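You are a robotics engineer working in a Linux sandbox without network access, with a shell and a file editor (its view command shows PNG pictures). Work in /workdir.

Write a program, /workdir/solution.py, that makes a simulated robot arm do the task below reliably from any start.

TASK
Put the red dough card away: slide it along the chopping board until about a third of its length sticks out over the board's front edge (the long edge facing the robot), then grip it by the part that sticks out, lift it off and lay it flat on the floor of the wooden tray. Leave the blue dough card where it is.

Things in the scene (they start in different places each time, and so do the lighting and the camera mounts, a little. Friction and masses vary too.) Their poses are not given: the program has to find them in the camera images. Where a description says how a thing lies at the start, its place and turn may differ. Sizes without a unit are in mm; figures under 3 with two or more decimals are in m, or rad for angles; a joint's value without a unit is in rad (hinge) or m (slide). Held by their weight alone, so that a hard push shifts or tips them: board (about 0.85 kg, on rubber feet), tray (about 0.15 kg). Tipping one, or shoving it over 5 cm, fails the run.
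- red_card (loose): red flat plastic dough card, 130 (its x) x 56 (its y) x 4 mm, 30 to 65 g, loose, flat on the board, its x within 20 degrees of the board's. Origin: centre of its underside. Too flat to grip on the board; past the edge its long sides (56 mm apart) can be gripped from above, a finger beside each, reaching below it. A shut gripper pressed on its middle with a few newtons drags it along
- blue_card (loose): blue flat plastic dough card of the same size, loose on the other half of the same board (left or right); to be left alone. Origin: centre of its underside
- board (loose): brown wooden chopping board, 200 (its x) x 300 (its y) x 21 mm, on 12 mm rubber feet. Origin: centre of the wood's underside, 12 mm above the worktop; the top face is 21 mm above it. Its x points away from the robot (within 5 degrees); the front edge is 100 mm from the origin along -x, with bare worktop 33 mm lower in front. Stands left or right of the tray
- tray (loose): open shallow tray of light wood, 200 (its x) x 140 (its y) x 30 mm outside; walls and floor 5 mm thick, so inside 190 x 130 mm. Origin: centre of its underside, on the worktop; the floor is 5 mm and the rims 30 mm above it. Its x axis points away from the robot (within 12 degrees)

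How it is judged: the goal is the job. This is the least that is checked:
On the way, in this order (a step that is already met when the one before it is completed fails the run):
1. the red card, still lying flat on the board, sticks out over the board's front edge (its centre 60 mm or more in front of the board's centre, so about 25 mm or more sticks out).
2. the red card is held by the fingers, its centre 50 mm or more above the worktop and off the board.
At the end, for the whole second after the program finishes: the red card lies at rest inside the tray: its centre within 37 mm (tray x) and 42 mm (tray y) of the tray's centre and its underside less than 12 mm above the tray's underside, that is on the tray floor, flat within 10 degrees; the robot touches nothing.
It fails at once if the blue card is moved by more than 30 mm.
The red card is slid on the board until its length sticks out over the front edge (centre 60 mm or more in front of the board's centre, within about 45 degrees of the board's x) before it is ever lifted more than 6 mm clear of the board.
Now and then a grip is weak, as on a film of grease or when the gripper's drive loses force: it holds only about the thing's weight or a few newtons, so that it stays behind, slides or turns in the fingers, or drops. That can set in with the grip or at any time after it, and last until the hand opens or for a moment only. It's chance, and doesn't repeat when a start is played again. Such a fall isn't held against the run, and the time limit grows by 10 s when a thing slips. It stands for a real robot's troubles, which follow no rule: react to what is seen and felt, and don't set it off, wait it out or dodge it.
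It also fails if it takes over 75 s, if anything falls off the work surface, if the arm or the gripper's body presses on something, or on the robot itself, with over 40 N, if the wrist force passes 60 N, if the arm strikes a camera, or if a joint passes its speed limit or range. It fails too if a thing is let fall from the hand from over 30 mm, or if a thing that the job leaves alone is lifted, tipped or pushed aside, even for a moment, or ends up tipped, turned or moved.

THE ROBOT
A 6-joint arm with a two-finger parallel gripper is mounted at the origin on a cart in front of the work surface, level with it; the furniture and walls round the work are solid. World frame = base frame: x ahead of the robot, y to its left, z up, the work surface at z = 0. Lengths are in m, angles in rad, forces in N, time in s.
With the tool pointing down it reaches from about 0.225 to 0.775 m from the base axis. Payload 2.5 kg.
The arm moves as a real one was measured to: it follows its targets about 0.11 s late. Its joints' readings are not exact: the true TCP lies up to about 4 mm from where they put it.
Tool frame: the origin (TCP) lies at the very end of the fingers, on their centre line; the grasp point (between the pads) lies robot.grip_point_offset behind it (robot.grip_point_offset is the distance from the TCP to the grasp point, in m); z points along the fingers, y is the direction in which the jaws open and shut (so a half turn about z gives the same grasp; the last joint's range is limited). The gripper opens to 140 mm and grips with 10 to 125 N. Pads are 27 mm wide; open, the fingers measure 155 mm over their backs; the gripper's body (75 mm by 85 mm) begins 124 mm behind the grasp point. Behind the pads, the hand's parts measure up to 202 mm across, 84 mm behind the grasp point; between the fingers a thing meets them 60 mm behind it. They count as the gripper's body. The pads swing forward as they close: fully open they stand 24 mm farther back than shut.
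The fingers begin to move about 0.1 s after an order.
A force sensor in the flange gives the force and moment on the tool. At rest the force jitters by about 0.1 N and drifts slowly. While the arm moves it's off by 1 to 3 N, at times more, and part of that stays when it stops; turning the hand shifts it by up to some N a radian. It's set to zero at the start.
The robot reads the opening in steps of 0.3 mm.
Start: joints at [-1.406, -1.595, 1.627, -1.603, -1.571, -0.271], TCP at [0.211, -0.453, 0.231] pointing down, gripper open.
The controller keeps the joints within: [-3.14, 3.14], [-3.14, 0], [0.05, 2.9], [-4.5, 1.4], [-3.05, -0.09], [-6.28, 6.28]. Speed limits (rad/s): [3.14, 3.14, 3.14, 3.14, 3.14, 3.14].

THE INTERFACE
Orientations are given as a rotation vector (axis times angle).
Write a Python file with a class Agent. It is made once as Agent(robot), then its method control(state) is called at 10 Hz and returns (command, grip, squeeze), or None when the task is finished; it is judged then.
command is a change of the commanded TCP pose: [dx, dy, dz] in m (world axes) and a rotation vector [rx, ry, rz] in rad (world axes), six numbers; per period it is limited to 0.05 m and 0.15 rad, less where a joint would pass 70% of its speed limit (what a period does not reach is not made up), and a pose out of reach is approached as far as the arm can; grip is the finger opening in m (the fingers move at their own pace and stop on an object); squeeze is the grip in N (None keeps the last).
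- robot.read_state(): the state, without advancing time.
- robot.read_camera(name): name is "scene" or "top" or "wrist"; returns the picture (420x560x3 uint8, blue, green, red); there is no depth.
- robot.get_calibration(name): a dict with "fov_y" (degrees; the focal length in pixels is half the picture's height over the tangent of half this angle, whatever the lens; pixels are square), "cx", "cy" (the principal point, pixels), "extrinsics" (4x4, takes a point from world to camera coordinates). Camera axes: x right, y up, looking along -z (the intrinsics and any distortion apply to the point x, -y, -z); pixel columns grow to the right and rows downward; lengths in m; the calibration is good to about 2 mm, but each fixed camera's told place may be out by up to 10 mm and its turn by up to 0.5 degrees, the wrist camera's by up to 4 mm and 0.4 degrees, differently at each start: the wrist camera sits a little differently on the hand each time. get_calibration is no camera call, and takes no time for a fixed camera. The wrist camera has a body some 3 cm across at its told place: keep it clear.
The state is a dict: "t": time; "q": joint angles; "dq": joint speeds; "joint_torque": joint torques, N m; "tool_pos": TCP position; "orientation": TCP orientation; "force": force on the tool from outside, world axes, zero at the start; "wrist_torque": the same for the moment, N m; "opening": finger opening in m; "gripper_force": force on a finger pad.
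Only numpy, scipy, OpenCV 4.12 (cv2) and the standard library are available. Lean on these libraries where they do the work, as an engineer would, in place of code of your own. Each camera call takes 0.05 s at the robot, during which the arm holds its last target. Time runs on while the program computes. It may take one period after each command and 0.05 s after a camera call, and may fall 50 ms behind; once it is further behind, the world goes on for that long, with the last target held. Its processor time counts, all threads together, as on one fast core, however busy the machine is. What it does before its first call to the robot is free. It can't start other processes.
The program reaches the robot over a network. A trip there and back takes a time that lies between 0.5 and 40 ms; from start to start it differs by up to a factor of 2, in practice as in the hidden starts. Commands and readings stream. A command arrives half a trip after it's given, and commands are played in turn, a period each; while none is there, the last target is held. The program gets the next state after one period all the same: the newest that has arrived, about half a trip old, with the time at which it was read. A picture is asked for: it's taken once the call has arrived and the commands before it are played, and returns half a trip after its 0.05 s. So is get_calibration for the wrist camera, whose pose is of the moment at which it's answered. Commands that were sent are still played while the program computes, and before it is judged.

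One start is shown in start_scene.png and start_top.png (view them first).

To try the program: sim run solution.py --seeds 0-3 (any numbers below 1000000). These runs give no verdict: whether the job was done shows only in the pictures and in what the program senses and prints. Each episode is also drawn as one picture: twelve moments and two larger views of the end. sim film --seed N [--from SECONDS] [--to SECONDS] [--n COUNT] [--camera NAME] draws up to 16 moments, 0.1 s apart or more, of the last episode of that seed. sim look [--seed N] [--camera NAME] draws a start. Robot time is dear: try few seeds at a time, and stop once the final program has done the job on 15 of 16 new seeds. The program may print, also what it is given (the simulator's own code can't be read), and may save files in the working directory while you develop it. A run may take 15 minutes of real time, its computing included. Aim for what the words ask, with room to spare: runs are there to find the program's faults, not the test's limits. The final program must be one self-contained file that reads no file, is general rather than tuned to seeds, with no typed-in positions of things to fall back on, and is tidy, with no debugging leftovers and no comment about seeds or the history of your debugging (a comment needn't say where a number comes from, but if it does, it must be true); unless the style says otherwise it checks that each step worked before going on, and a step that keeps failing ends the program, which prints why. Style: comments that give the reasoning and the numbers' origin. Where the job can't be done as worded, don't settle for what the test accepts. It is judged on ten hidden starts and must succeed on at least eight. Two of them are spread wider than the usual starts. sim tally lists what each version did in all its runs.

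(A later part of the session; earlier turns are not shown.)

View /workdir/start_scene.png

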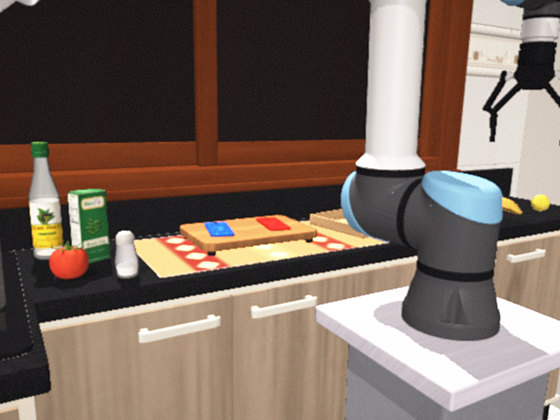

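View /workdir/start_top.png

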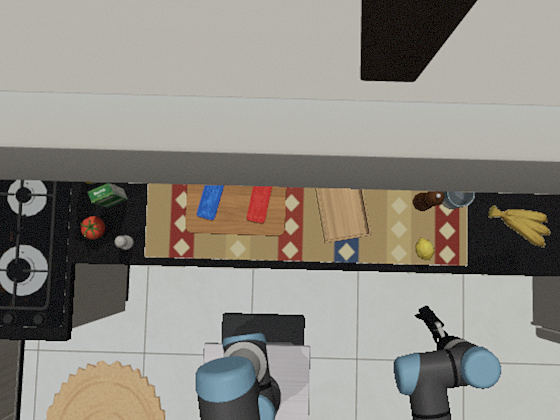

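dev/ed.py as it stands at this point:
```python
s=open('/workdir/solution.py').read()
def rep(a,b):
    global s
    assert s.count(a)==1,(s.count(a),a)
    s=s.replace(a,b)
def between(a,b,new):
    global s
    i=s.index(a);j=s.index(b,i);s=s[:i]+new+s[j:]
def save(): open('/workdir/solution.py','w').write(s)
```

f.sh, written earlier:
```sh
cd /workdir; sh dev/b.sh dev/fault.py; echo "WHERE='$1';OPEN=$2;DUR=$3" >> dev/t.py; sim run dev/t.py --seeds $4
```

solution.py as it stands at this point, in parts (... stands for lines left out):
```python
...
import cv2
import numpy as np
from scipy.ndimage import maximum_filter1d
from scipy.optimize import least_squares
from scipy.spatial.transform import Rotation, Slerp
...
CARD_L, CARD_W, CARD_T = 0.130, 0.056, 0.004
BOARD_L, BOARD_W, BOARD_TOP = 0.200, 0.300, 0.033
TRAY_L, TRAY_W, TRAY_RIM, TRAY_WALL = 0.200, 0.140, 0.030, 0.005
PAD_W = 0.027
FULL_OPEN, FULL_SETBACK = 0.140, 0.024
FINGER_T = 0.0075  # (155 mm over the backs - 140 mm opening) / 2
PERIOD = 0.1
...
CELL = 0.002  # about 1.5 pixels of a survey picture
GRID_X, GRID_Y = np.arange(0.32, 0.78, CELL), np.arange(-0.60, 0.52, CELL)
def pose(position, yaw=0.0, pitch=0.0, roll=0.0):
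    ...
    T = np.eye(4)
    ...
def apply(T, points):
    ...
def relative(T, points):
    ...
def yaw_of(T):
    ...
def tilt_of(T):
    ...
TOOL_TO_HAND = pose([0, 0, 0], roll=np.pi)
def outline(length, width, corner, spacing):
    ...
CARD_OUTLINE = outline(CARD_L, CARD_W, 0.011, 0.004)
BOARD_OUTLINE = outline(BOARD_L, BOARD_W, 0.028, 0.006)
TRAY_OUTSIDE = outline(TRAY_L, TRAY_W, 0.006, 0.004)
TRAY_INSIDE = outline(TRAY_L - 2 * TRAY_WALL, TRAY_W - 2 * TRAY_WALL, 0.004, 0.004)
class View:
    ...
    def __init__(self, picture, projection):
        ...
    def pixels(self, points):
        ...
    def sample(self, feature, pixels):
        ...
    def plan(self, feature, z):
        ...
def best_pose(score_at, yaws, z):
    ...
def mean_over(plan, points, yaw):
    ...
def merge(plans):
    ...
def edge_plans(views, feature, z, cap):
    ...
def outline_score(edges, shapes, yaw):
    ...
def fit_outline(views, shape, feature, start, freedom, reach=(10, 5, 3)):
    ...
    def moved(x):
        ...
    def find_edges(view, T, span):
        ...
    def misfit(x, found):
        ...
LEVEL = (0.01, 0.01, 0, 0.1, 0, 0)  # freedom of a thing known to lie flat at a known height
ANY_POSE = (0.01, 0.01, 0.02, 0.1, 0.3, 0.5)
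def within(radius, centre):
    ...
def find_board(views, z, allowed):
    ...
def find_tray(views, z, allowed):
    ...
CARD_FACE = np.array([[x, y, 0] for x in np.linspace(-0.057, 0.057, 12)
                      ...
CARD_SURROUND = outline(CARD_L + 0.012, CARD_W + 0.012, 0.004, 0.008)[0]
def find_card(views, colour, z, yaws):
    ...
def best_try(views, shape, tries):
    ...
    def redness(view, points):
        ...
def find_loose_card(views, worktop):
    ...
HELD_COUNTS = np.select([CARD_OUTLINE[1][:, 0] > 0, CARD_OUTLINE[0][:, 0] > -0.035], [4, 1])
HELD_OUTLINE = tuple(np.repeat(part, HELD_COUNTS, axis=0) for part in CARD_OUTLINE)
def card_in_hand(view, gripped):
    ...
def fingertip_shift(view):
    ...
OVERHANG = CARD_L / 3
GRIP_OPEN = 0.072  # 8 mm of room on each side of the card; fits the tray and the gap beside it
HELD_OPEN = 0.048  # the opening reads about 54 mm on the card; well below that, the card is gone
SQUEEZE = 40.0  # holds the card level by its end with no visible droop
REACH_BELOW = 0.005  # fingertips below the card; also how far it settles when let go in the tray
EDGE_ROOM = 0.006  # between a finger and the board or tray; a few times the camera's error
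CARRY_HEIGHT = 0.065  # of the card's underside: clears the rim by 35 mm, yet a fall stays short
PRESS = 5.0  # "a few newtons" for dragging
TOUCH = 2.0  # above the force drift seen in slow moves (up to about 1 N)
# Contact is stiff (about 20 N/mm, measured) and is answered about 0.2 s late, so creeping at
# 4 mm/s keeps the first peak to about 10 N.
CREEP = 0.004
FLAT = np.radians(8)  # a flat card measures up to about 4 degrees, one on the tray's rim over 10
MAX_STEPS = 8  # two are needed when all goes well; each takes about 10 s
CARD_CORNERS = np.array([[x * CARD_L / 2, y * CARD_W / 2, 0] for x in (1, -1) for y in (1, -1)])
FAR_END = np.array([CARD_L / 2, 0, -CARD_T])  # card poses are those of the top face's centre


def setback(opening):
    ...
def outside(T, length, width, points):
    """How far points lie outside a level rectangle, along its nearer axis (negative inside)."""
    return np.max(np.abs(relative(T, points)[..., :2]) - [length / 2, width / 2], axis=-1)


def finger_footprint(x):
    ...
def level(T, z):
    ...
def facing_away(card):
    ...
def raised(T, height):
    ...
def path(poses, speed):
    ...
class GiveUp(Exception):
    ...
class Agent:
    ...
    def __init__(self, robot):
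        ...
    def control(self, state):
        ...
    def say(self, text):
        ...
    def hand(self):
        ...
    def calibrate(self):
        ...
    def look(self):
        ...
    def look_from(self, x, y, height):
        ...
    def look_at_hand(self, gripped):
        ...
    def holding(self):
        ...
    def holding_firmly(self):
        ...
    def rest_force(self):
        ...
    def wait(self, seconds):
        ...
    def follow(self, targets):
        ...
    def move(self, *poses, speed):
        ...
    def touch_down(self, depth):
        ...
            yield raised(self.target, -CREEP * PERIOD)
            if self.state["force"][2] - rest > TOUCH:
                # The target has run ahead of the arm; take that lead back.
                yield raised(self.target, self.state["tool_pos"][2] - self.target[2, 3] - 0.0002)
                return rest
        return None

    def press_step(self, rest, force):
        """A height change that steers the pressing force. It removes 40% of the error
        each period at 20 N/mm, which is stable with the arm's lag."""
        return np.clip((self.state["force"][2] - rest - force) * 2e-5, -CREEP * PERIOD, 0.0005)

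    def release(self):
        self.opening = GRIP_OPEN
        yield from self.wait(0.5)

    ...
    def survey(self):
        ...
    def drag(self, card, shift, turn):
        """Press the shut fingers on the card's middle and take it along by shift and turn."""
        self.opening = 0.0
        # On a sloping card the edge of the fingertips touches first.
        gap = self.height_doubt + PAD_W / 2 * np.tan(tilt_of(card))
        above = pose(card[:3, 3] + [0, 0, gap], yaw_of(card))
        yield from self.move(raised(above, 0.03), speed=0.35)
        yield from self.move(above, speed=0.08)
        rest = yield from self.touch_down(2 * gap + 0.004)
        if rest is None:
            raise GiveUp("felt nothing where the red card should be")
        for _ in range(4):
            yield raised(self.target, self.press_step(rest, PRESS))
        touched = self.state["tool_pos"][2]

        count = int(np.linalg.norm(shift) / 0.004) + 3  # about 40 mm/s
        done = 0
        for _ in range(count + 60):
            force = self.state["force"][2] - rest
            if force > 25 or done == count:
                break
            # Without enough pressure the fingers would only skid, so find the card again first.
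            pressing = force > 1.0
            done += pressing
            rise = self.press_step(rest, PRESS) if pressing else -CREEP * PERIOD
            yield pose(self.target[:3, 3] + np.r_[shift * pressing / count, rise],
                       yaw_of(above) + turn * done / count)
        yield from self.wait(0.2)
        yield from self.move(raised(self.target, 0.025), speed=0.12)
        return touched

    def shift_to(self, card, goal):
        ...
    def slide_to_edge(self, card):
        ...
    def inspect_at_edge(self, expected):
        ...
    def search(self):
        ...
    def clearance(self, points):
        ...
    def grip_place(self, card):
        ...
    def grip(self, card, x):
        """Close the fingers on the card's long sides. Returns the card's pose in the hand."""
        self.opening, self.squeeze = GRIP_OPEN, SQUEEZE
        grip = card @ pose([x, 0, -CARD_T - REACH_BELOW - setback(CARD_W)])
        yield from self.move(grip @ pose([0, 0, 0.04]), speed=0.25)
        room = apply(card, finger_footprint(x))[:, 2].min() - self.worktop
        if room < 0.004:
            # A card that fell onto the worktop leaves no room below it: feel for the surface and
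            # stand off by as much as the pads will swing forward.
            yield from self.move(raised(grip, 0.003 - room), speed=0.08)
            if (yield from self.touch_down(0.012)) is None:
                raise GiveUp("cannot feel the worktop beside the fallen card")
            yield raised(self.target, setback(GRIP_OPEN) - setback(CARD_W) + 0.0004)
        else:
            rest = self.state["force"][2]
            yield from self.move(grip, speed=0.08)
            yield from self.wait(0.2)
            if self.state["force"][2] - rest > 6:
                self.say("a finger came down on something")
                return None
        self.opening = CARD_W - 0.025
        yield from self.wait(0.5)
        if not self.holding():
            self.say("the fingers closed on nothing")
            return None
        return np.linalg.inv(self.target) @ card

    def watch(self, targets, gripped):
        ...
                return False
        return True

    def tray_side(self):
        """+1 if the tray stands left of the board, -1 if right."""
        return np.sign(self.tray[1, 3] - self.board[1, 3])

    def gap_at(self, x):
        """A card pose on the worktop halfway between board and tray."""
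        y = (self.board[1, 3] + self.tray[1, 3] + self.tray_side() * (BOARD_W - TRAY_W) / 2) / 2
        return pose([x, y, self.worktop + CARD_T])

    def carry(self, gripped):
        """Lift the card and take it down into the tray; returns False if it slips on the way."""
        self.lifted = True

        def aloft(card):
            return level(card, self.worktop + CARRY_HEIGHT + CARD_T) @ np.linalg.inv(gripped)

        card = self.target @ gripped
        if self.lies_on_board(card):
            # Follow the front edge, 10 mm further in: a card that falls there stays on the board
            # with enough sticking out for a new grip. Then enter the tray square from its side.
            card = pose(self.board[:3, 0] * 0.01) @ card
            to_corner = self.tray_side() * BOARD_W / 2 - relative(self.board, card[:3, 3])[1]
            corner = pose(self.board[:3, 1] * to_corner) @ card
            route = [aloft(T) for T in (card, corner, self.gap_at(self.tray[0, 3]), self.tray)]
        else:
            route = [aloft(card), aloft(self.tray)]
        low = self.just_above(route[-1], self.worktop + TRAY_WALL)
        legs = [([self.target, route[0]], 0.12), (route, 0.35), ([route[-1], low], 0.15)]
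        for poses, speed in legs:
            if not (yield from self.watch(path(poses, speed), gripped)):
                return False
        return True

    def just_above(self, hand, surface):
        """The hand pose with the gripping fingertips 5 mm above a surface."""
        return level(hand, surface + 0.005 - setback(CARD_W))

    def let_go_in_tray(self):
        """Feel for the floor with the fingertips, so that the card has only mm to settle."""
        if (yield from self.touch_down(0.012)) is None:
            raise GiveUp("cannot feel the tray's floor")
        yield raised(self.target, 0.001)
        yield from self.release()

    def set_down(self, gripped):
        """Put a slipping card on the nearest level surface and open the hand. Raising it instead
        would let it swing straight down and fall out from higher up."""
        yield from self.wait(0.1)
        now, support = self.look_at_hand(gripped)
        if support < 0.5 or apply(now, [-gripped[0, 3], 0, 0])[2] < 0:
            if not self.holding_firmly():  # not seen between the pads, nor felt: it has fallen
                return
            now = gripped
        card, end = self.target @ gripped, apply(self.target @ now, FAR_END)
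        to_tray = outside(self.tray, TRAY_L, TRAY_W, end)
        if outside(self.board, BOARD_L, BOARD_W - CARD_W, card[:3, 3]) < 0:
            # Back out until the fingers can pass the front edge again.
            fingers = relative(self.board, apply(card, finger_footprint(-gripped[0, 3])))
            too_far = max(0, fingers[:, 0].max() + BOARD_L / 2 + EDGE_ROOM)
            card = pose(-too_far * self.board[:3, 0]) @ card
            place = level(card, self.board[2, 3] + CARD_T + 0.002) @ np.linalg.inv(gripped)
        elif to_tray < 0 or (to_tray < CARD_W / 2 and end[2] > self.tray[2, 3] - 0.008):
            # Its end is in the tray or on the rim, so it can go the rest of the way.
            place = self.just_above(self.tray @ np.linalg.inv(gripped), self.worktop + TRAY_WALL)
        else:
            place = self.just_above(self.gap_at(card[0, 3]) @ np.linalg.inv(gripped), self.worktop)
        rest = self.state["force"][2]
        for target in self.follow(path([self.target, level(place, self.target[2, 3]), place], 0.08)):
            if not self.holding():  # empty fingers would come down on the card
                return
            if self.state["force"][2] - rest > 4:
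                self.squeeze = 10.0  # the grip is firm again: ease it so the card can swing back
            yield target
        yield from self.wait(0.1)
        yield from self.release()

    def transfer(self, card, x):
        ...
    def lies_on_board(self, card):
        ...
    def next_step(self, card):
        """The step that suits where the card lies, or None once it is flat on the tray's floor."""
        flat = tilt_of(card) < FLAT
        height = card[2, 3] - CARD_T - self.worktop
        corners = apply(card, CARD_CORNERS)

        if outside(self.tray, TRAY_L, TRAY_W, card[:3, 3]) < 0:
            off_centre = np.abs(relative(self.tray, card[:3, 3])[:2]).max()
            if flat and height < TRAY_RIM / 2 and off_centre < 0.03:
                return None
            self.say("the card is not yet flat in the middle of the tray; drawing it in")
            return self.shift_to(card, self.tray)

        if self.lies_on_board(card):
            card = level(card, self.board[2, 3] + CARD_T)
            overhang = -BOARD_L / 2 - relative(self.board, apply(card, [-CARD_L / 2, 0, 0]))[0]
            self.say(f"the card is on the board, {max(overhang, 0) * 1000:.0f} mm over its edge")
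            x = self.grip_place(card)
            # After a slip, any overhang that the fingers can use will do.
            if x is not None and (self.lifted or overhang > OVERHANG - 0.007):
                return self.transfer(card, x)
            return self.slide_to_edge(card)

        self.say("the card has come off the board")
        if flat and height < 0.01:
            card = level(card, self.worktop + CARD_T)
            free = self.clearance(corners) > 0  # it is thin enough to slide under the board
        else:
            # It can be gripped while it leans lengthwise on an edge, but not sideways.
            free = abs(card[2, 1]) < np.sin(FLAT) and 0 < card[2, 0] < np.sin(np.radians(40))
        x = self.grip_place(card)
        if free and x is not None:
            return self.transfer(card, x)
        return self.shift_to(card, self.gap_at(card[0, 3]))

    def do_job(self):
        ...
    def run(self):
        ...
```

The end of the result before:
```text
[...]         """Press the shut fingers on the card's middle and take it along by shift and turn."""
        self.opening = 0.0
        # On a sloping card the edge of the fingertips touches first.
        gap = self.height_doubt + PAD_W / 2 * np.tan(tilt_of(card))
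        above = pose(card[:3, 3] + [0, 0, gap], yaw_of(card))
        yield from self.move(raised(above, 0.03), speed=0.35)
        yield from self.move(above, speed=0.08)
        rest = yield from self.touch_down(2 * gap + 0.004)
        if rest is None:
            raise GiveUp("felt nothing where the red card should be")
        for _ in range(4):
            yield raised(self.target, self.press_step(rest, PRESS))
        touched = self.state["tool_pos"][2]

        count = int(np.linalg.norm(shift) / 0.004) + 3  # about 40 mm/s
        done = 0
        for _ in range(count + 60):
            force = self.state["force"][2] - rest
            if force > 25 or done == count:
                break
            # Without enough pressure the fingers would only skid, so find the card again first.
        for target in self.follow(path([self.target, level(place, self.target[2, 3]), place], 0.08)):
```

```bash
cd /workdir/dev; python3 - <<'E'
from ed import *
rep("TOUCH = 2.0  # above the force drift","TOUCH = 3.0  # well above the force drift")
rep('''        for target in self.follow(path([self.target, level(place, self.target[2, 3]), place], 0.08)):
''','''        across = level(place, self.target[2, 3])
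        for target in self.follow(path([self.target, across, place], 0.08)):
''')
rep('''    def press_step(self, rest, force):
        """A height change that steers the pressing force. It removes 40% of the error
        each period at 20 N/mm, which is stable with the arm's lag."""
        return np.clip((self.state["force"][2] - rest - force)''','''    def press_step(self, rest):
        """A height change that steers the force towards PRESS. At 20 N/mm it removes 40% of the
        error each period, which is stable with the arm's lag."""
        return np.clip((self.state["force"][2] - rest - PRESS)''')
import ed
ed.s=ed.s.replace("press_step(rest, PRESS)","press_step(rest)")
rep("outside a level rectangle, along its nearer axis (negative inside)","beyond the sides of a level rectangle (negative inside)")
save()
E
cd ..; sim run solution.py --seeds 100-107
```

```text
seed 100: ran (26.51 s, 0.96 s of it while the program computed)
  peaks (forces smoothed over 0.04 s; joint_speed as a share of its limit): {'wrist_N': 10.2, 'joint_speed': 0.32}
  printed:
      4.4 s  the card is on the board, 0 mm over its edge
     13.3 s  the card is on the board, 43 mm over its edge
     24.6 s  done: the red card lies flat in the tray
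seed 101: ran (24.87 s, 0.78 s of it while the program computed)
  peaks (forces smoothed over 0.04 s; joint_speed as a share of its limit): {'wrist_N': 10.86, 'joint_speed': 0.32}
  printed:
      4.3 s  the card is on the board, 0 mm over its edge
     13.5 s  the card is on the board, 41 mm over its edge
     23.1 s  done: the red card lies flat in the tray
seed 102: ran (26.86 s, 0.8 s of it while the program computed)
  peaks (forces smoothed over 0.04 s; joint_speed as a share of its limit): {'wrist_N': 10.35, 'joint_speed': 0.32}
  printed:
      4.4 s  the card is on the board, 0 mm over its edge
     13.4 s  the card is on the board, 44 mm over its edge
     25.0 s  done: the red card lies flat in the tray
seed 103: ran (28.45 s, 0.86 s of it while the program computed)
  peaks (forces smoothed over 0.04 s; joint_speed as a share of its limit): {'wrist_N': 7.73, 'joint_speed': 0.32}
  printed:
      4.3 s  the card is on the board, 0 mm over its edge
     14.9 s  the card is on the board, 44 mm over its edge
     26.7 s  done: the red card lies flat in the tray
seed 104: ran (26.41 s, 0.86 s of it while the program computed)
  peaks (forces smoothed over 0.04 s; joint_speed as a share of its limit): {'wrist_N': 10.28, 'joint_speed': 0.32}
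  printed:
      4.4 s  the card is on the board, 0 mm over its edge
     13.7 s  the card is on the board, 43 mm over its edge
     24.5 s  done: the red card lies flat in the tray
seed 105: ran (26.85 s, 0.7 s of it while the program computed)
  peaks (forces smoothed over 0.04 s; joint_speed as a share of its limit): {'wrist_N': 9.64, 'joint_speed': 0.32}
  printed:
      4.3 s  the card is on the board, 0 mm over its edge
     13.4 s  the card is on the board, 43 mm over its edge
     25.0 s  done: the red card lies flat in the tray
seed 106: ran (26.98 s, 1.14 s of it while the program computed)
  peaks (forces smoothed over 0.04 s; joint_speed as a share of its limit): {'wrist_N': 9.87, 'joint_speed': 0.32}
  printed:
      4.4 s  the card is on the board, 0 mm over its edge
     14.8 s  the card is on the board, 42 mm over its edge
     21.7 s  the grip is failing
     25.1 s  done: the red card lies flat in the tray
seed 107: ran (25.78 s, 0.76 s of it while the program computed)
  peaks (forces smoothed over 0.04 s; joint_speed as a share of its limit): {'wrist_N': 9.38, 'joint_speed': 0.32}
  printed:
      4.4 s  the card is on the board, 0 mm over its edge
     13.9 s  the card is on the board, 43 mm over its edge
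     24.0 s  done: the red card lies flat in the tray
seed 100 drawn, picture: /workdir/pics/film_42_100.png
seed 101 drawn, picture: /workdir/pics/film_42_101.png
seed 102 drawn, picture: /workdir/pics/film_42_102.png
seed 103 drawn, picture: /workdir/pics/film_42_103.png
seed 104 drawn, picture: /workdir/pics/film_42_104.png
seed 105 drawn, picture: /workdir/pics/film_42_105.png
seed 106 drawn, picture: /workdir/pics/film_42_106.png
seed 107 drawn, picture: /workdir/pics/film_42_107.png
8 run
```

```bash
cd /workdir; sim run solution.py --seeds 108-115 | grep -v drawn; sim film --seed 106 --from 20.8 --to 23.6 --n 12 --camera wrist; python3 -c "
import cv2,numpy as np,glob
I=[]
for s in range(100,116):
    im=cv2.imread(glob.glob(f'pics/film_*_{s}.png')[0] if s!=106 else 'pics/film_42_106.png');im=cv2.resize(im[675:,:600],(480,360),interpolation=cv2.INTER_AREA);cv2.putText(im,str(s),(5,350),0,1,(0,255,0),2);I.append(im)
cv2.imwrite('m1.png',np.vstack([np.hstack(I[i:i+4]) for i in range(0,16,4)]))"; sim tally | tail -5
```

View /workdir/m1.png

```text
seed 108: ran (25.99 s, 0.62 s of it while the program computed)
  peaks (forces smoothed over 0.04 s; joint_speed as a share of its limit): {'wrist_N': 10.32, 'joint_speed': 0.32}
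  printed:
      4.3 s  the card is on the board, 0 mm over its edge
     13.8 s  the card is on the board, 45 mm over its edge
     24.2 s  done: the red card lies flat in the tray
seed 109: ran (29.05 s, 0.84 s of it while the program computed)
  peaks (forces smoothed over 0.04 s; joint_speed as a share of its limit): {'wrist_N': 9.76, 'joint_speed': 0.32}
  printed:
      4.4 s  the card is on the board, 0 mm over its edge
     15.5 s  the card is on the board, 43 mm over its edge
     27.2 s  done: the red card lies flat in the tray
seed 110: ran (27.35 s, 0.68 s of it while the program computed)
  peaks (forces smoothed over 0.04 s; joint_speed as a share of its limit): {'wrist_N': 8.18, 'joint_speed': 0.32}
  printed:
      4.3 s  the card is on the board, 0 mm over its edge
     14.5 s  the card is on the board, 42 mm over its edge
     25.6 s  done: the red card lies flat in the tray
seed 111: ran (36.98 s, 0.88 s of it while the program computed)
  peaks (forces smoothed over 0.04 s; joint_speed as a share of its limit): {'wrist_N': 8.99, 'joint_speed': 0.32}
  printed:
      4.3 s  the card is on the board, 0 mm over its edge
     13.3 s  the card is on the board, 43 mm over its edge
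     18.1 s  the grip is failing
     22.3 s  the card has come off the board
     35.2 s  done: the red card lies flat in the tray
seed 112: ran (30.88 s, 0.72 s of it while the program computed)
  peaks (forces smoothed over 0.04 s; joint_speed as a share of its limit): {'wrist_N': 9.71, 'joint_speed': 0.32}
  printed:
      4.3 s  the card is on the board, 0 mm over its edge
     13.9 s  the card is on the board, 36 mm over its edge
     18.6 s  the card is on the board, 40 mm over its edge
     29.1 s  done: the red card lies flat in the tray
seed 113: ran (26.85 s, 1.3 s of it while the program computed)
  peaks (forces smoothed over 0.04 s; joint_speed as a share of its limit): {'wrist_N': 11.01, 'joint_speed': 0.32}
  printed:
      4.3 s  the card is on the board, 0 mm over its edge
     13.4 s  the card is on the board, 43 mm over its edge
     24.8 s  done: the red card lies flat in the tray
seed 114: ran (26.2 s, 0.56 s of it while the program computed)
  peaks (forces smoothed over 0.04 s; joint_speed as a share of its limit): {'wrist_N': 8.23, 'joint_speed': 0.32}
  printed:
      4.3 s  the card is on the board, 0 mm over its edge
     13.9 s  the card is on the board, 43 mm over its edge
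     24.4 s  done: the red card lies flat in the tray
seed 115: ran (26.42 s, 0.81 s of it while the program computed)
  peaks (forces smoothed over 0.04 s; joint_speed as a share of its limit): {'wrist_N': 11.33, 'joint_speed': 0.32}
  printed:
      4.4 s  the card is on the board, 0 mm over its edge
     14.4 s  the card is on the board, 43 mm over its edge
     24.6 s  done: the red card lies flat in the tray
8 run
picture: /workdir/pics/part_0_106.png
version 18, dev/t.py: 1 runs, on seeds 11; peak wrist force 8 N, highest fall 5 mm, largest shift of a thing to be left alone 3 mm
version 19, dev/t.py: 1 runs, on seeds 15; peak wrist force 8 N, highest fall 12 mm, largest shift of a thing to be left alone 3 mm
version 20, dev/t.py: 1 runs, on seeds 15; peak wrist force 10 N, highest fall 12 mm, largest shift of a thing to be left alone 3 mm
version 21, dev/t.py: 1 runs, on seeds 17; peak wrist force 11 N, highest fall 0 mm, largest shift of a thing to be left alone 3 mm
version 22, solution.py as it stands: 16 runs, on seeds 100-115; peak wrist force 11 N, highest fall 3 mm, largest shift of a thing to be left alone 3 mm
```

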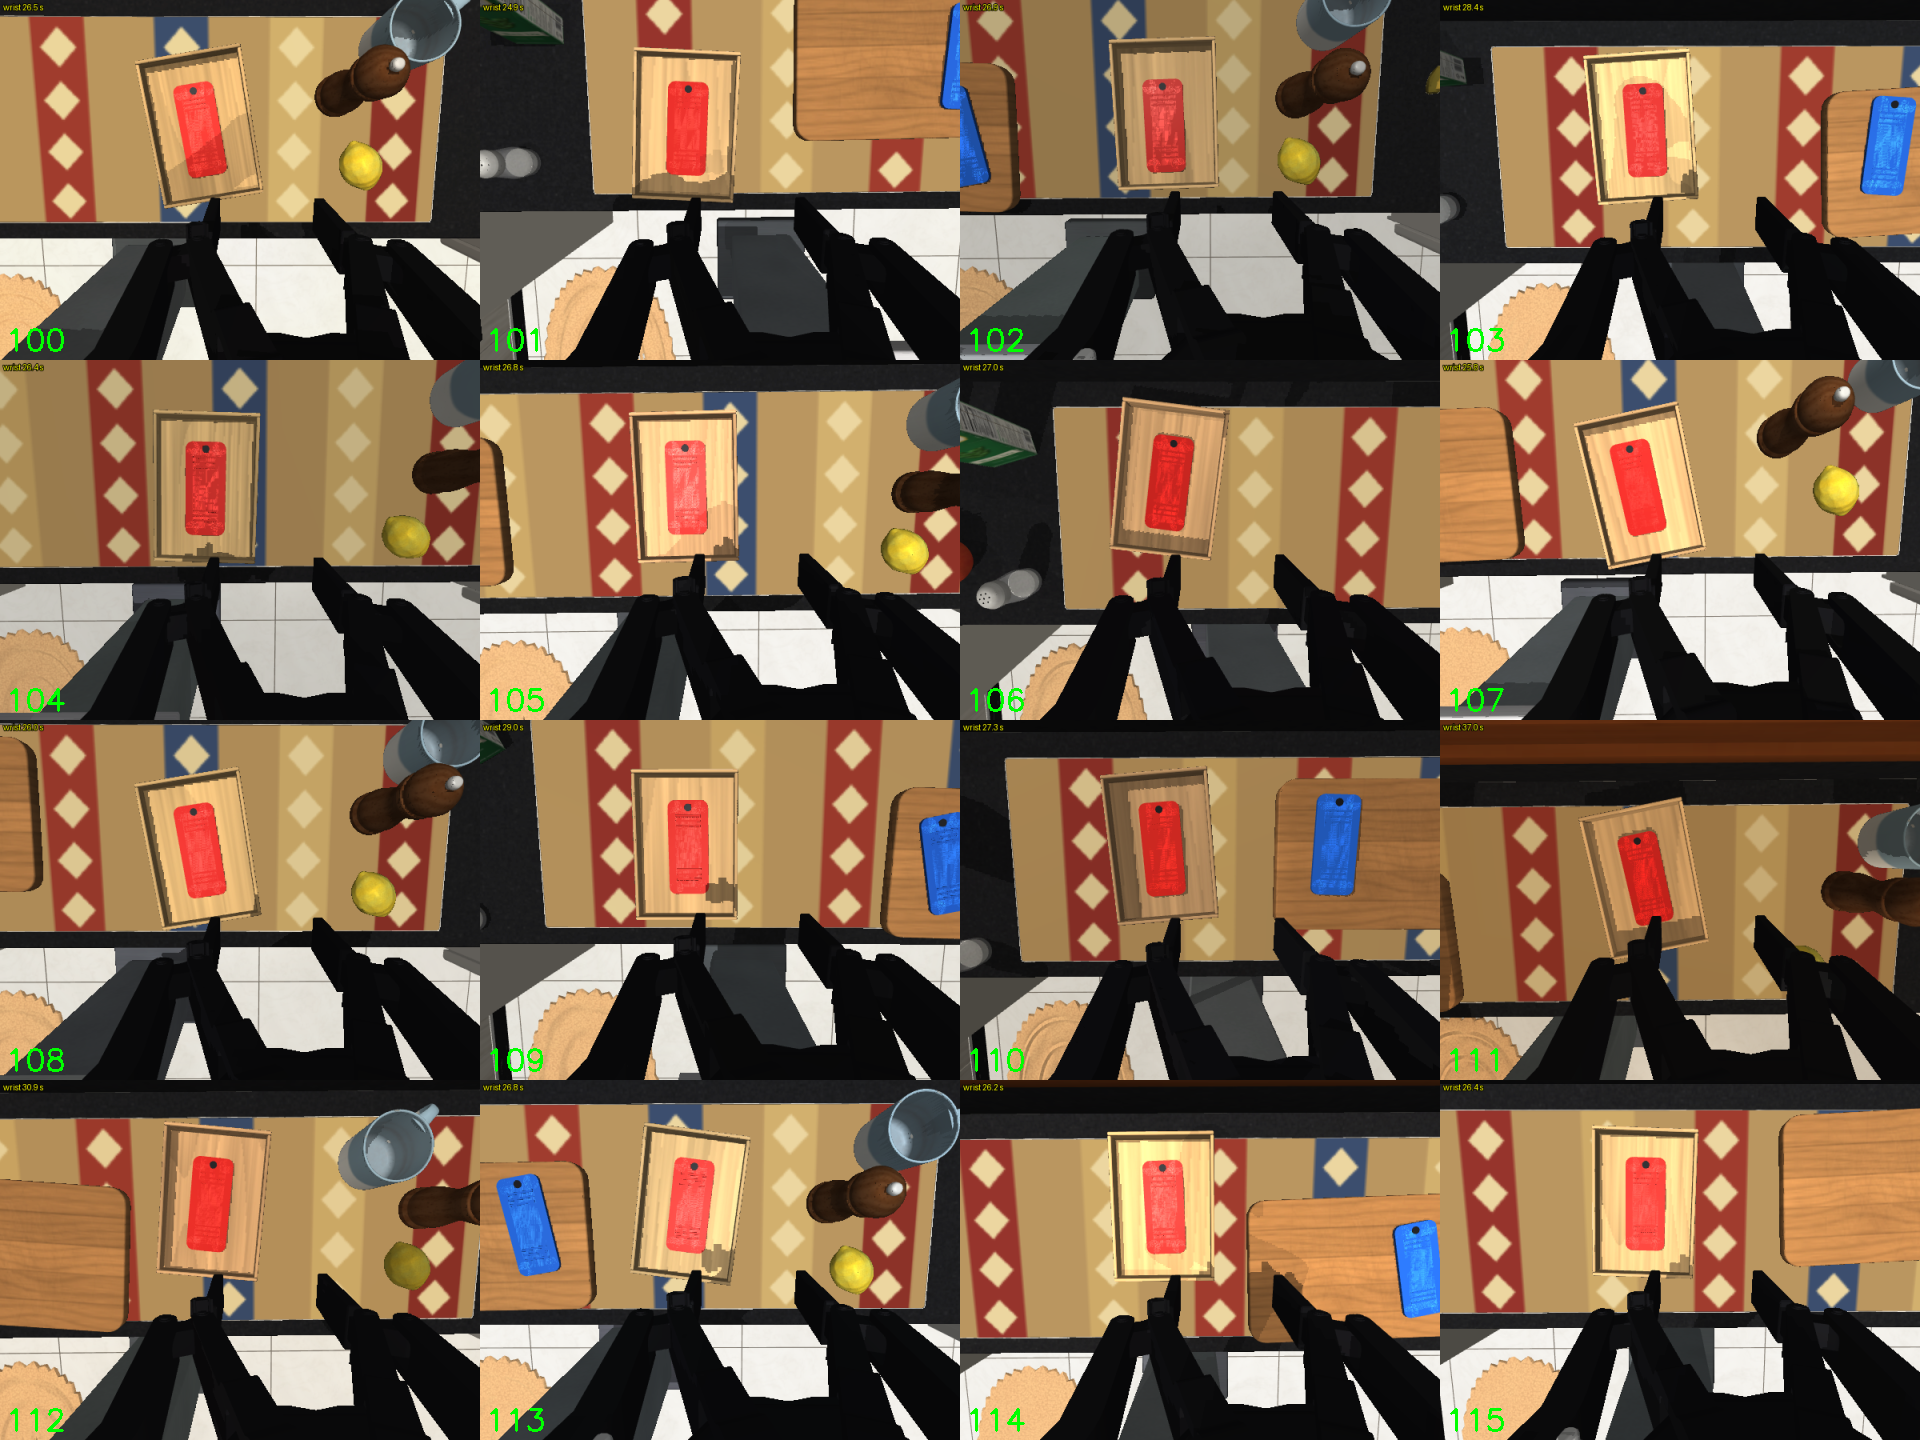

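```bash
cd /workdir; sim tally; cp solution.py dev/v22.py; cd dev; python3 - <<'E'
from ed import *
between("    def gap_at","    def carry",'''    def gap_at(self, x):
        """The roomiest card pose on the worktop between board and tray, at this x."""
        y = (self.board[1, 3] + self.tray[1, 3] + self.tray_side() * (BOARD_W - TRAY_W) / 2) / 2
        # Both may stand turned, which moves the gap's middle by a few cm.
        places = [pose([x, y + dy, self.worktop + CARD_T]) for dy in np.arange(-0.024, 0.025, 0.003)]
        return max(places, key=lambda T: self.clearance(apply(T, CARD_CORNERS)))

''')
between("        to_tray = outside(self.tray, TRAY_L, TRAY_W, end)","        rest = self.state[\"force\"][2]\n        across",'''        place = self.landing(card, end, -gripped[0, 3]) @ np.linalg.inv(gripped)
''')
rep('''    def set_down(self''','''    def landing(self, card, end, x):
        """Where to put down a card that is gripped at x, given where its far end has sunk to."""
        fingers = finger_footprint(x)
        if outside(self.board, BOARD_L, BOARD_W - CARD_W, card[:3, 3]) < 0:
            # Back out until the fingers can pass the front edge again.
            too_far = relative(self.board, apply(card, fingers))[:, 0].max() + BOARD_L / 2 + EDGE_ROOM
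            card = pose(-max(0, too_far) * self.board[:3, 0]) @ card
            return level(card, self.board[2, 3] + CARD_T + 0.002)

        hover = CARD_T + REACH_BELOW + 0.005  # leaves the fingertips 5 mm above a surface
        gap = self.gap_at(card[0, 3])
        gap_fits = self.clearance(apply(gap, np.vstack([fingers, CARD_CORNERS]))) > EDGE_ROOM / 2
        to_tray = outside(self.tray, TRAY_L, TRAY_W, end)
        clears_rim = end[2] > self.tray[2, 3] - 0.008
        if to_tray < 0 or (clears_rim and (to_tray < CARD_W / 2 or not gap_fits)):
            return level(self.tray, self.worktop + TRAY_WALL + hover)
        # In a gap too narrow for the fingers, they stop above the board and the rim.
        return level(gap, (self.worktop if gap_fits else self.board[2, 3]) + hover)

    def set_down(self''')
between("    def just_above","    def let_go_in_tray","")
rep("        low = self.just_above(route[-1], self.worktop + TRAY_WALL)\n","        low = level(route[-1], self.worktop + TRAY_WALL + 0.005 - setback(CARD_W))  # tips 5 mm up\n")
rep('''        return self.shift_to(card, self.gap_at(card[0, 3]))
''','''        goal = self.gap_at(card[0, 3])
        if self.grip_place(goal) is None:  # too narrow: bring the card's end out at the front
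            front = min(self.board[0, 3] - BOARD_L / 2, self.tray[0, 3] - TRAY_L / 2)
            goal = self.gap_at(front + 0.02)
        return self.shift_to(card, goal)
''')
save()
E
cd ..; awk 'length>100{print FILENAME": "FNR" "length}' solution.py; sed -i "s/'rim2':/'edge3':side*(y-s.board[1,3])>0.085,'rim2':/" dev/fault.py
sh dev/f.sh edge3 0.05597 99 112; sh dev/f.sh edge 0.05597 99 110
```

```text
versions 1-10: 16 runs
version 11, dev/t.py: 1 runs, on seeds 3; peak wrist force 16 N, highest fall 1 mm, largest shift of a thing to be left alone 3 mm
version 12, dev/t.py: 1 runs, on seeds 1; peak wrist force 7 N, highest fall 1 mm, largest shift of a thing to be left alone 3 mm
version 13, dev/t.py: 8 runs, on seeds 10-17; peak wrist force 12 N, highest fall 3 mm, largest shift of a thing to be left alone 3 mm
version 14, dev/t.py: 1 runs, on seeds 13; peak wrist force 9 N, highest fall 2 mm, largest shift of a thing to be left alone 3 mm
version 15, dev/t.py: 1 runs, on seeds 14; peak wrist force 8 N, highest fall 17 mm, largest shift of a thing to be left alone 3 mm
version 16, dev/t.py: 1 runs, on seeds 16; peak wrist force 7 N, highest fall 20 mm, largest shift of a thing to be left alone 3 mm
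version 17, dev/t.py: 1 runs, on seeds 17; peak wrist force 11 N, highest fall 22 mm, largest shift of a thing to be left alone 3 mm
version 18, dev/t.py: 1 runs, on seeds 11; peak wrist force 8 N, highest fall 5 mm, largest shift of a thing to be left alone 3 mm
version 19, dev/t.py: 1 runs, on seeds 15; peak wrist force 8 N, highest fall 12 mm, largest shift of a thing to be left alone 3 mm
version 20, dev/t.py: 1 runs, on seeds 15; peak wrist force 10 N, highest fall 12 mm, largest shift of a thing to be left alone 3 mm
version 21, dev/t.py: 1 runs, on seeds 17; peak wrist force 11 N, highest fall 0 mm, largest shift of a thing to be left alone 3 mm
version 22, solution.py as it stands: 16 runs, on seeds 100-115; peak wrist force 11 N, highest fall 3 mm, largest shift of a thing to be left alone 3 mm
solution.py: 689 101
solution.py: 728 102
seed 112: ran (28.68 s, 1.14 s of it while the program computed)
  peaks (forces smoothed over 0.04 s; joint_speed as a share of its limit): {'wrist_N': 9.7, 'joint_speed': 0.32}
  printed:
      4.3 s  the card is on the board, 0 mm over its edge
     14.1 s  the card is on the board, 42 mm over its edge
    FAULT 16.9 [ 0.3911 -0.058   0.0552]
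     17.2 s  the grip is failing
       search [ 0.5747 -0.2372  0.0062] yaw -6 tilt 1.4 in tray [-0.0014  0.0007 -0.0217]
     24.6 s  done: the red card lies flat in the tray
       blue moved mm [ 0. -0.] deg 0.1
    dev/d/r1799217911.741.pkl worktop -0.0022 board [0.509 0.027] tray [ 0.576 -0.238]
    hand [17.3 d34 p20 q1.0 f1]
seed 112 drawn, picture: /workdir/pics/film_51_112.png
1 run
seed 110: ran (46.47 s, 1.14 s of it while the program computed)
  peaks (forces smoothed over 0.04 s; joint_speed as a share of its limit): {'wrist_N': 16.94, 'joint_speed': 0.32}
  printed:
      4.3 s  the card is on the board, 0 mm over its edge
     14.5 s  the card is on the board, 42 mm over its edge
    FAULT 18.7167 [ 0.4557 -0.0188  0.0549]
     19.0 s  the grip is failing
       search [0.5639 0.0193 0.0007] yaw -0 tilt 4.3 in tray [-0.0129 -0.112  -0.0267]
     22.4 s  the card has come off the board
       search [0.4798 0.0208 0.0021] yaw 0 tilt 7.0 in tray [-0.0967 -0.1039 -0.0253]
     31.3 s  the card has come off the board
       search [0.5678 0.1321 0.0086] yaw 5 tilt 0.6 in tray [-0.0002  0.0002 -0.0188]
     43.9 s  done: the red card lies flat in the tray
       blue moved mm [-0.1  0.2] deg 0.0
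    dev/d/r1799217989.426.pkl worktop -0.0026 board [ 0.5591 -0.1699] tray [0.568 0.132]
    hand [19.1 d73 p37 q1.0 f1]
seed 110 drawn, picture: /workdir/pics/film_52_110.png
1 run
```

```bash
cd /workdir/dev; python3 - <<'E'
from ed import *
rep("a flat card measures up to about 4 degrees, one on the tray's rim over 10","a flat card mostly measures under 4 degrees, one on the tray's rim over 10")
rep('''        places = [pose([x, y + dy, self.worktop + CARD_T]) for dy in np.arange(-0.024, 0.025, 0.003)]
''','''        places = [pose([x, y + dy, self.worktop + CARD_T]) for dy in np.linspace(-0.024, 0.024, 17)]
''')
rep('''            too_far = relative(self.board, apply(card, fingers))[:, 0].max() + BOARD_L / 2 + EDGE_ROOM
            card = pose(-max(0, too_far) * self.board[:3, 0]) @ card
''','''            past_edge = relative(self.board, apply(card, fingers))[:, 0].max() + BOARD_L / 2
            card = pose(-max(0, past_edge + EDGE_ROOM) * self.board[:3, 0]) @ card
''')
save()
E
cd ..; awk 'length>100{print FILENAME": "FNR" "length}' solution.py; cat > dev/idle.py <<'E'
class Agent:
    def __init__(s,r): pass
    def control(s,st): return None if st['t']>1 else ([0]*6,0.14,None)
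E
sim run dev/idle.py --seeds 112 >/dev/null; sim run solution.py --seeds 200-215 | grep -v -e drawn -e printed -e ' 0 mm over'; sim tally | tail -2; python3 -c "
import cv2,numpy as np,glob
I=[]
for s in range(200,216):
    im=cv2.imread(glob.glob(f'pics/film_*_{s}.png')[0]);im=cv2.resize(im[675:,:600],(480,360),interpolation=cv2.INTER_AREA);cv2.putText(im,str(s),(5,350),0,1,(0,255,0),2);I.append(im)
cv2.imwrite('m1.png',np.vstack([np.hstack(I[i:i+4]) for i in range(0,16,4)]))"
```

View /workdir/m1.png

```text
seed 200: ran (26.55 s, 0.8 s of it while the program computed)
  peaks (forces smoothed over 0.04 s; joint_speed as a share of its limit): {'wrist_N': 9.78, 'joint_speed': 0.32}
     13.4 s  the card is on the board, 44 mm over its edge
     24.8 s  done: the red card lies flat in the tray
seed 201: ran (26.97 s, 1.04 s of it while the program computed)
  peaks (forces smoothed over 0.04 s; joint_speed as a share of its limit): {'wrist_N': 10.24, 'joint_speed': 0.32}
     14.1 s  the card is on the board, 43 mm over its edge
     25.0 s  done: the red card lies flat in the tray
seed 202: ran (37.66 s, 1.06 s of it while the program computed)
  peaks (forces smoothed over 0.04 s; joint_speed as a share of its limit): {'wrist_N': 10.55, 'joint_speed': 0.32}
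     13.5 s  the card is on the board, 44 mm over its edge
     18.0 s  the grip is failing
     22.6 s  the card has come off the board
     35.9 s  done: the red card lies flat in the tray
seed 203: ran (26.03 s, 0.7 s of it while the program computed)
  peaks (forces smoothed over 0.04 s; joint_speed as a share of its limit): {'wrist_N': 11.65, 'joint_speed': 0.32}
     14.2 s  the card is on the board, 46 mm over its edge
     24.2 s  done: the red card lies flat in the tray
seed 204: ran (32.91 s, 1.32 s of it while the program computed)
  peaks (forces smoothed over 0.04 s; joint_speed as a share of its limit): {'wrist_N': 10.32, 'joint_speed': 0.32}
     14.3 s  the card is on the board, 44 mm over its edge
     16.1 s  the grip is failing
     21.1 s  the card is on the board, 44 mm over its edge
     31.1 s  done: the red card lies flat in the tray
seed 205: ran (26.76 s, 1.05 s of it while the program computed)
  peaks (forces smoothed over 0.04 s; joint_speed as a share of its limit): {'wrist_N': 9.85, 'joint_speed': 0.32}
     14.6 s  the card is on the board, 43 mm over its edge
     24.9 s  done: the red card lies flat in the tray
seed 206: ran (26.07 s, 0.56 s of it while the program computed)
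  peaks (forces smoothed over 0.04 s; joint_speed as a share of its limit): {'wrist_N': 8.47, 'joint_speed': 0.32}
     13.7 s  the card is on the board, 42 mm over its edge
     24.3 s  done: the red card lies flat in the tray
seed 207: ran (26.91 s, 0.89 s of it while the program computed)
  peaks (forces smoothed over 0.04 s; joint_speed as a share of its limit): {'wrist_N': 6.98, 'joint_speed': 0.32}
     13.8 s  the card is on the board, 42 mm over its edge
     25.1 s  done: the red card lies flat in the tray
seed 208: ran (26.19 s, 0.8 s of it while the program computed)
  peaks (forces smoothed over 0.04 s; joint_speed as a share of its limit): {'wrist_N': 7.39, 'joint_speed': 0.32}
     13.5 s  the card is on the board, 42 mm over its edge
     24.4 s  done: the red card lies flat in the tray
seed 209: ran (25.58 s, 0.96 s of it while the program computed)
  peaks (forces smoothed over 0.04 s; joint_speed as a share of its limit): {'wrist_N': 9.4, 'joint_speed': 0.32}
     13.9 s  the card is on the board, 43 mm over its edge
     23.6 s  done: the red card lies flat in the tray
seed 210: ran (26.83 s, 0.62 s of it while the program computed)
  peaks (forces smoothed over 0.04 s; joint_speed as a share of its limit): {'wrist_N': 12.18, 'joint_speed': 0.32}
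     14.6 s  the card is on the board, 42 mm over its edge
     25.0 s  done: the red card lies flat in the tray
seed 211: ran (26.85 s, 0.67 s of it while the program computed)
  peaks (forces smoothed over 0.04 s; joint_speed as a share of its limit): {'wrist_N': 9.94, 'joint_speed': 0.32}
     13.8 s  the card is on the board, 41 mm over its edge
     25.0 s  done: the red card lies flat in the tray
seed 212: ran (35.12 s, 1.1 s of it while the program computed)
  peaks (forces smoothed over 0.04 s; joint_speed as a share of its limit): {'wrist_N': 9.3, 'joint_speed': 0.32}
     15.5 s  the card is on the board, 43 mm over its edge
     17.3 s  the grip is failing
     22.2 s  the card is on the board, 43 mm over its edge
     33.5 s  done: the red card lies flat in the tray
seed 213: ran (26.17 s, 0.62 s of it while the program computed)
  peaks (forces smoothed over 0.04 s; joint_speed as a share of its limit): {'wrist_N': 8.2, 'joint_speed': 0.32}
     13.6 s  the card is on the board, 43 mm over its edge
     24.4 s  done: the red card lies flat in the tray
seed 214: ran (27.21 s, 0.87 s of it while the program computed)
  peaks (forces smoothed over 0.04 s; joint_speed as a share of its limit): {'wrist_N': 8.57, 'joint_speed': 0.32}
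     13.6 s  the card is on the board, 43 mm over its edge
     25.4 s  done: the red card lies flat in the tray
seed 215: ran (25.99 s, 0.51 s of it while the program computed)
  peaks (forces smoothed over 0.04 s; joint_speed as a share of its limit): {'wrist_N': 10.57, 'joint_speed': 0.32}
     13.4 s  the card is on the board, 44 mm over its edge
     24.2 s  done: the red card lies flat in the tray
16 run
version 25, dev/idle.py: 1 runs, on seeds 112; peak wrist force 0 N, highest fall 0 mm, largest shift of a thing to be left alone 3 mm
version 26, solution.py as it stands: 16 runs, on seeds 200-215; peak wrist force 12 N, highest fall 3 mm, largest shift of a thing to be left alone 3 mm
```

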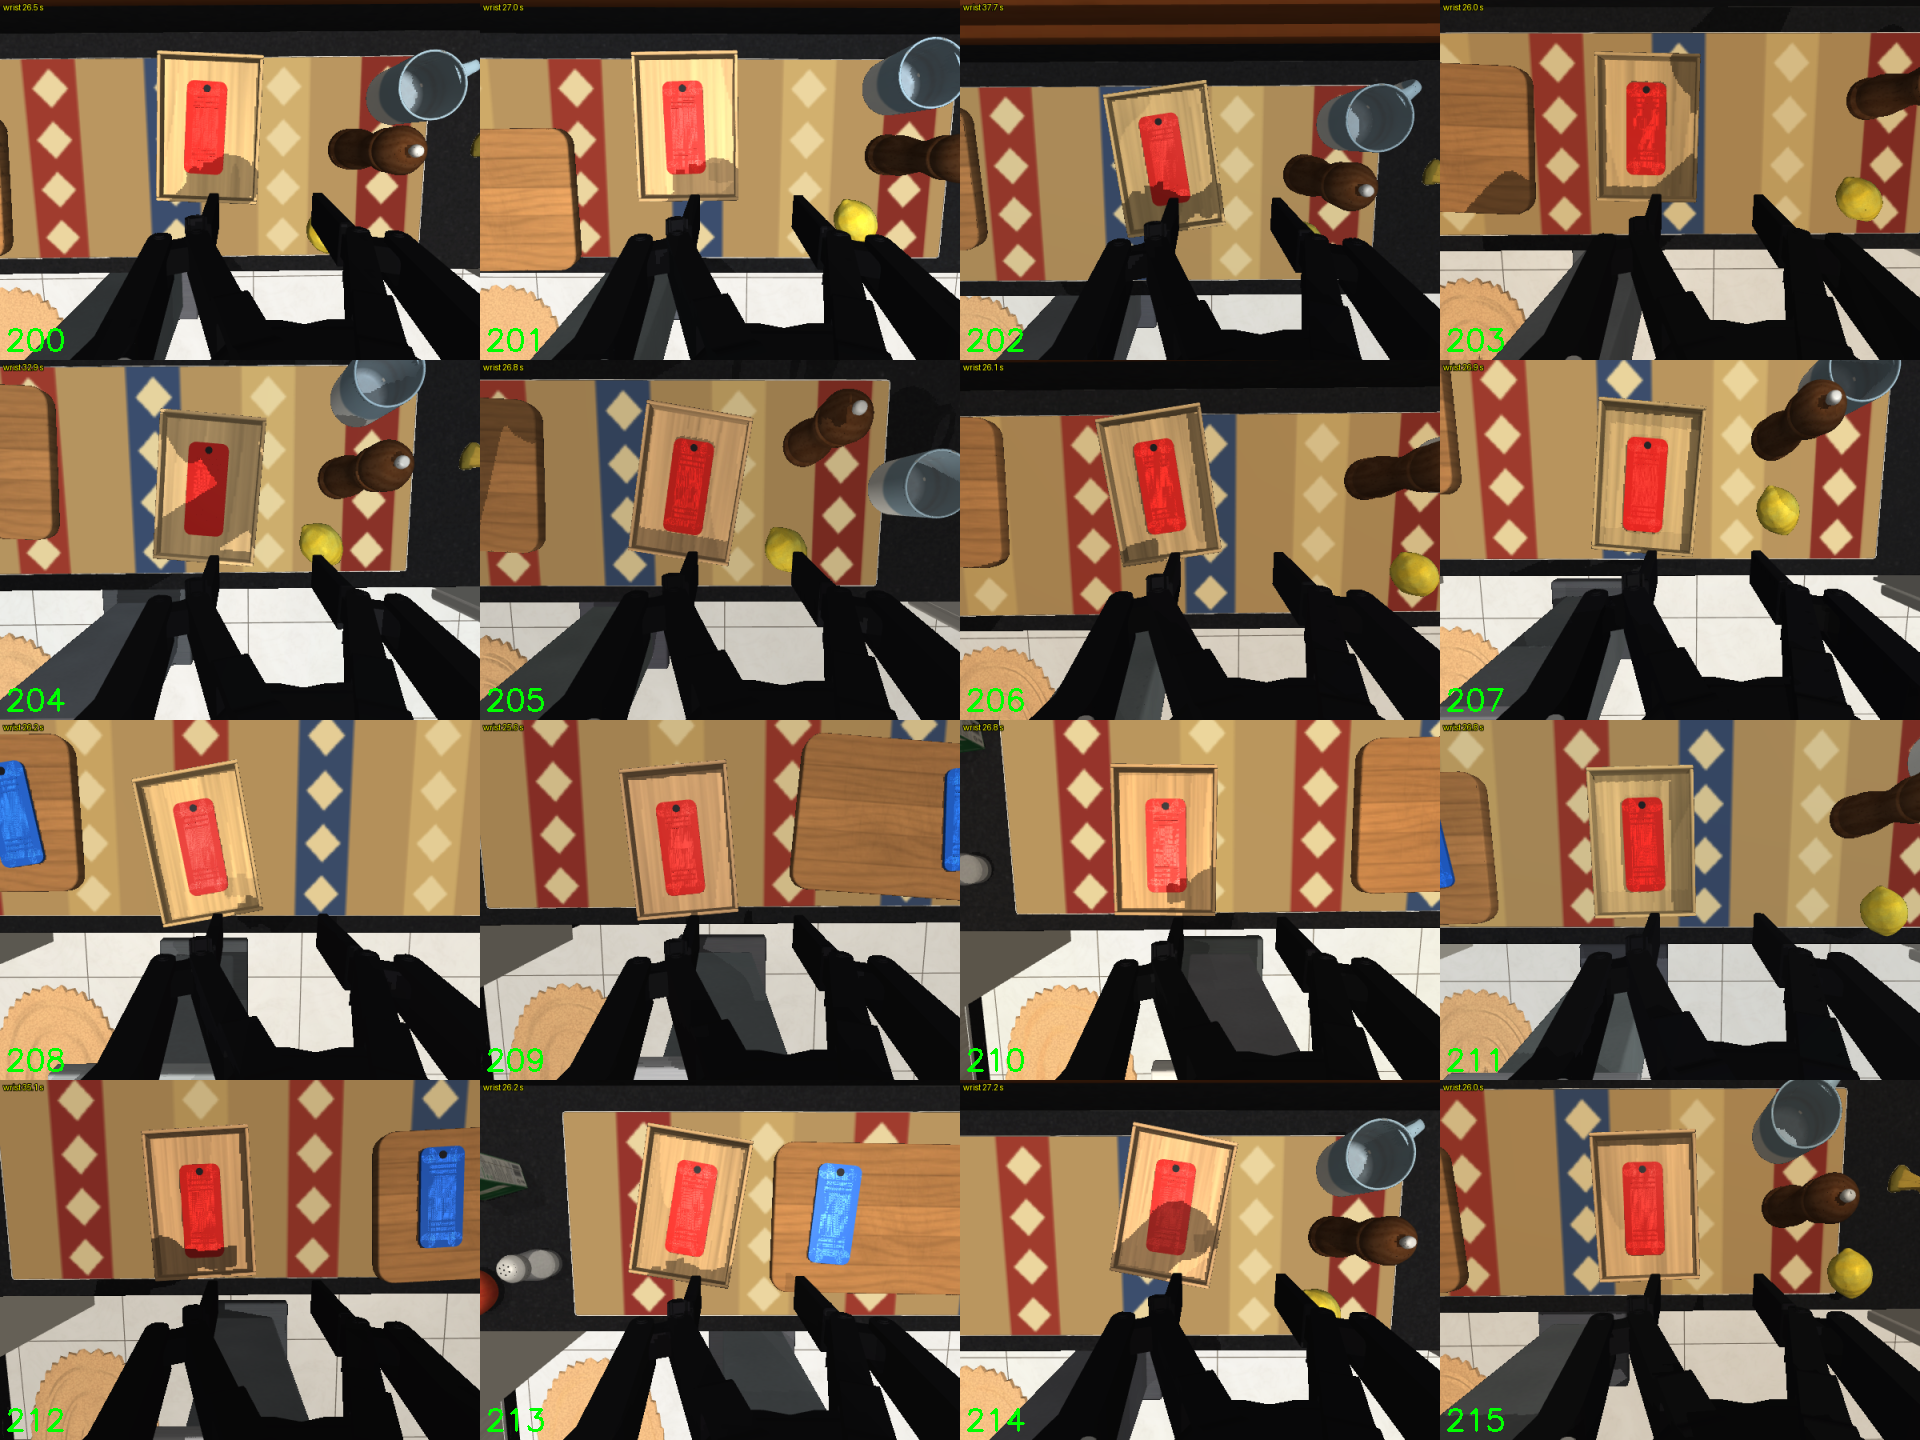

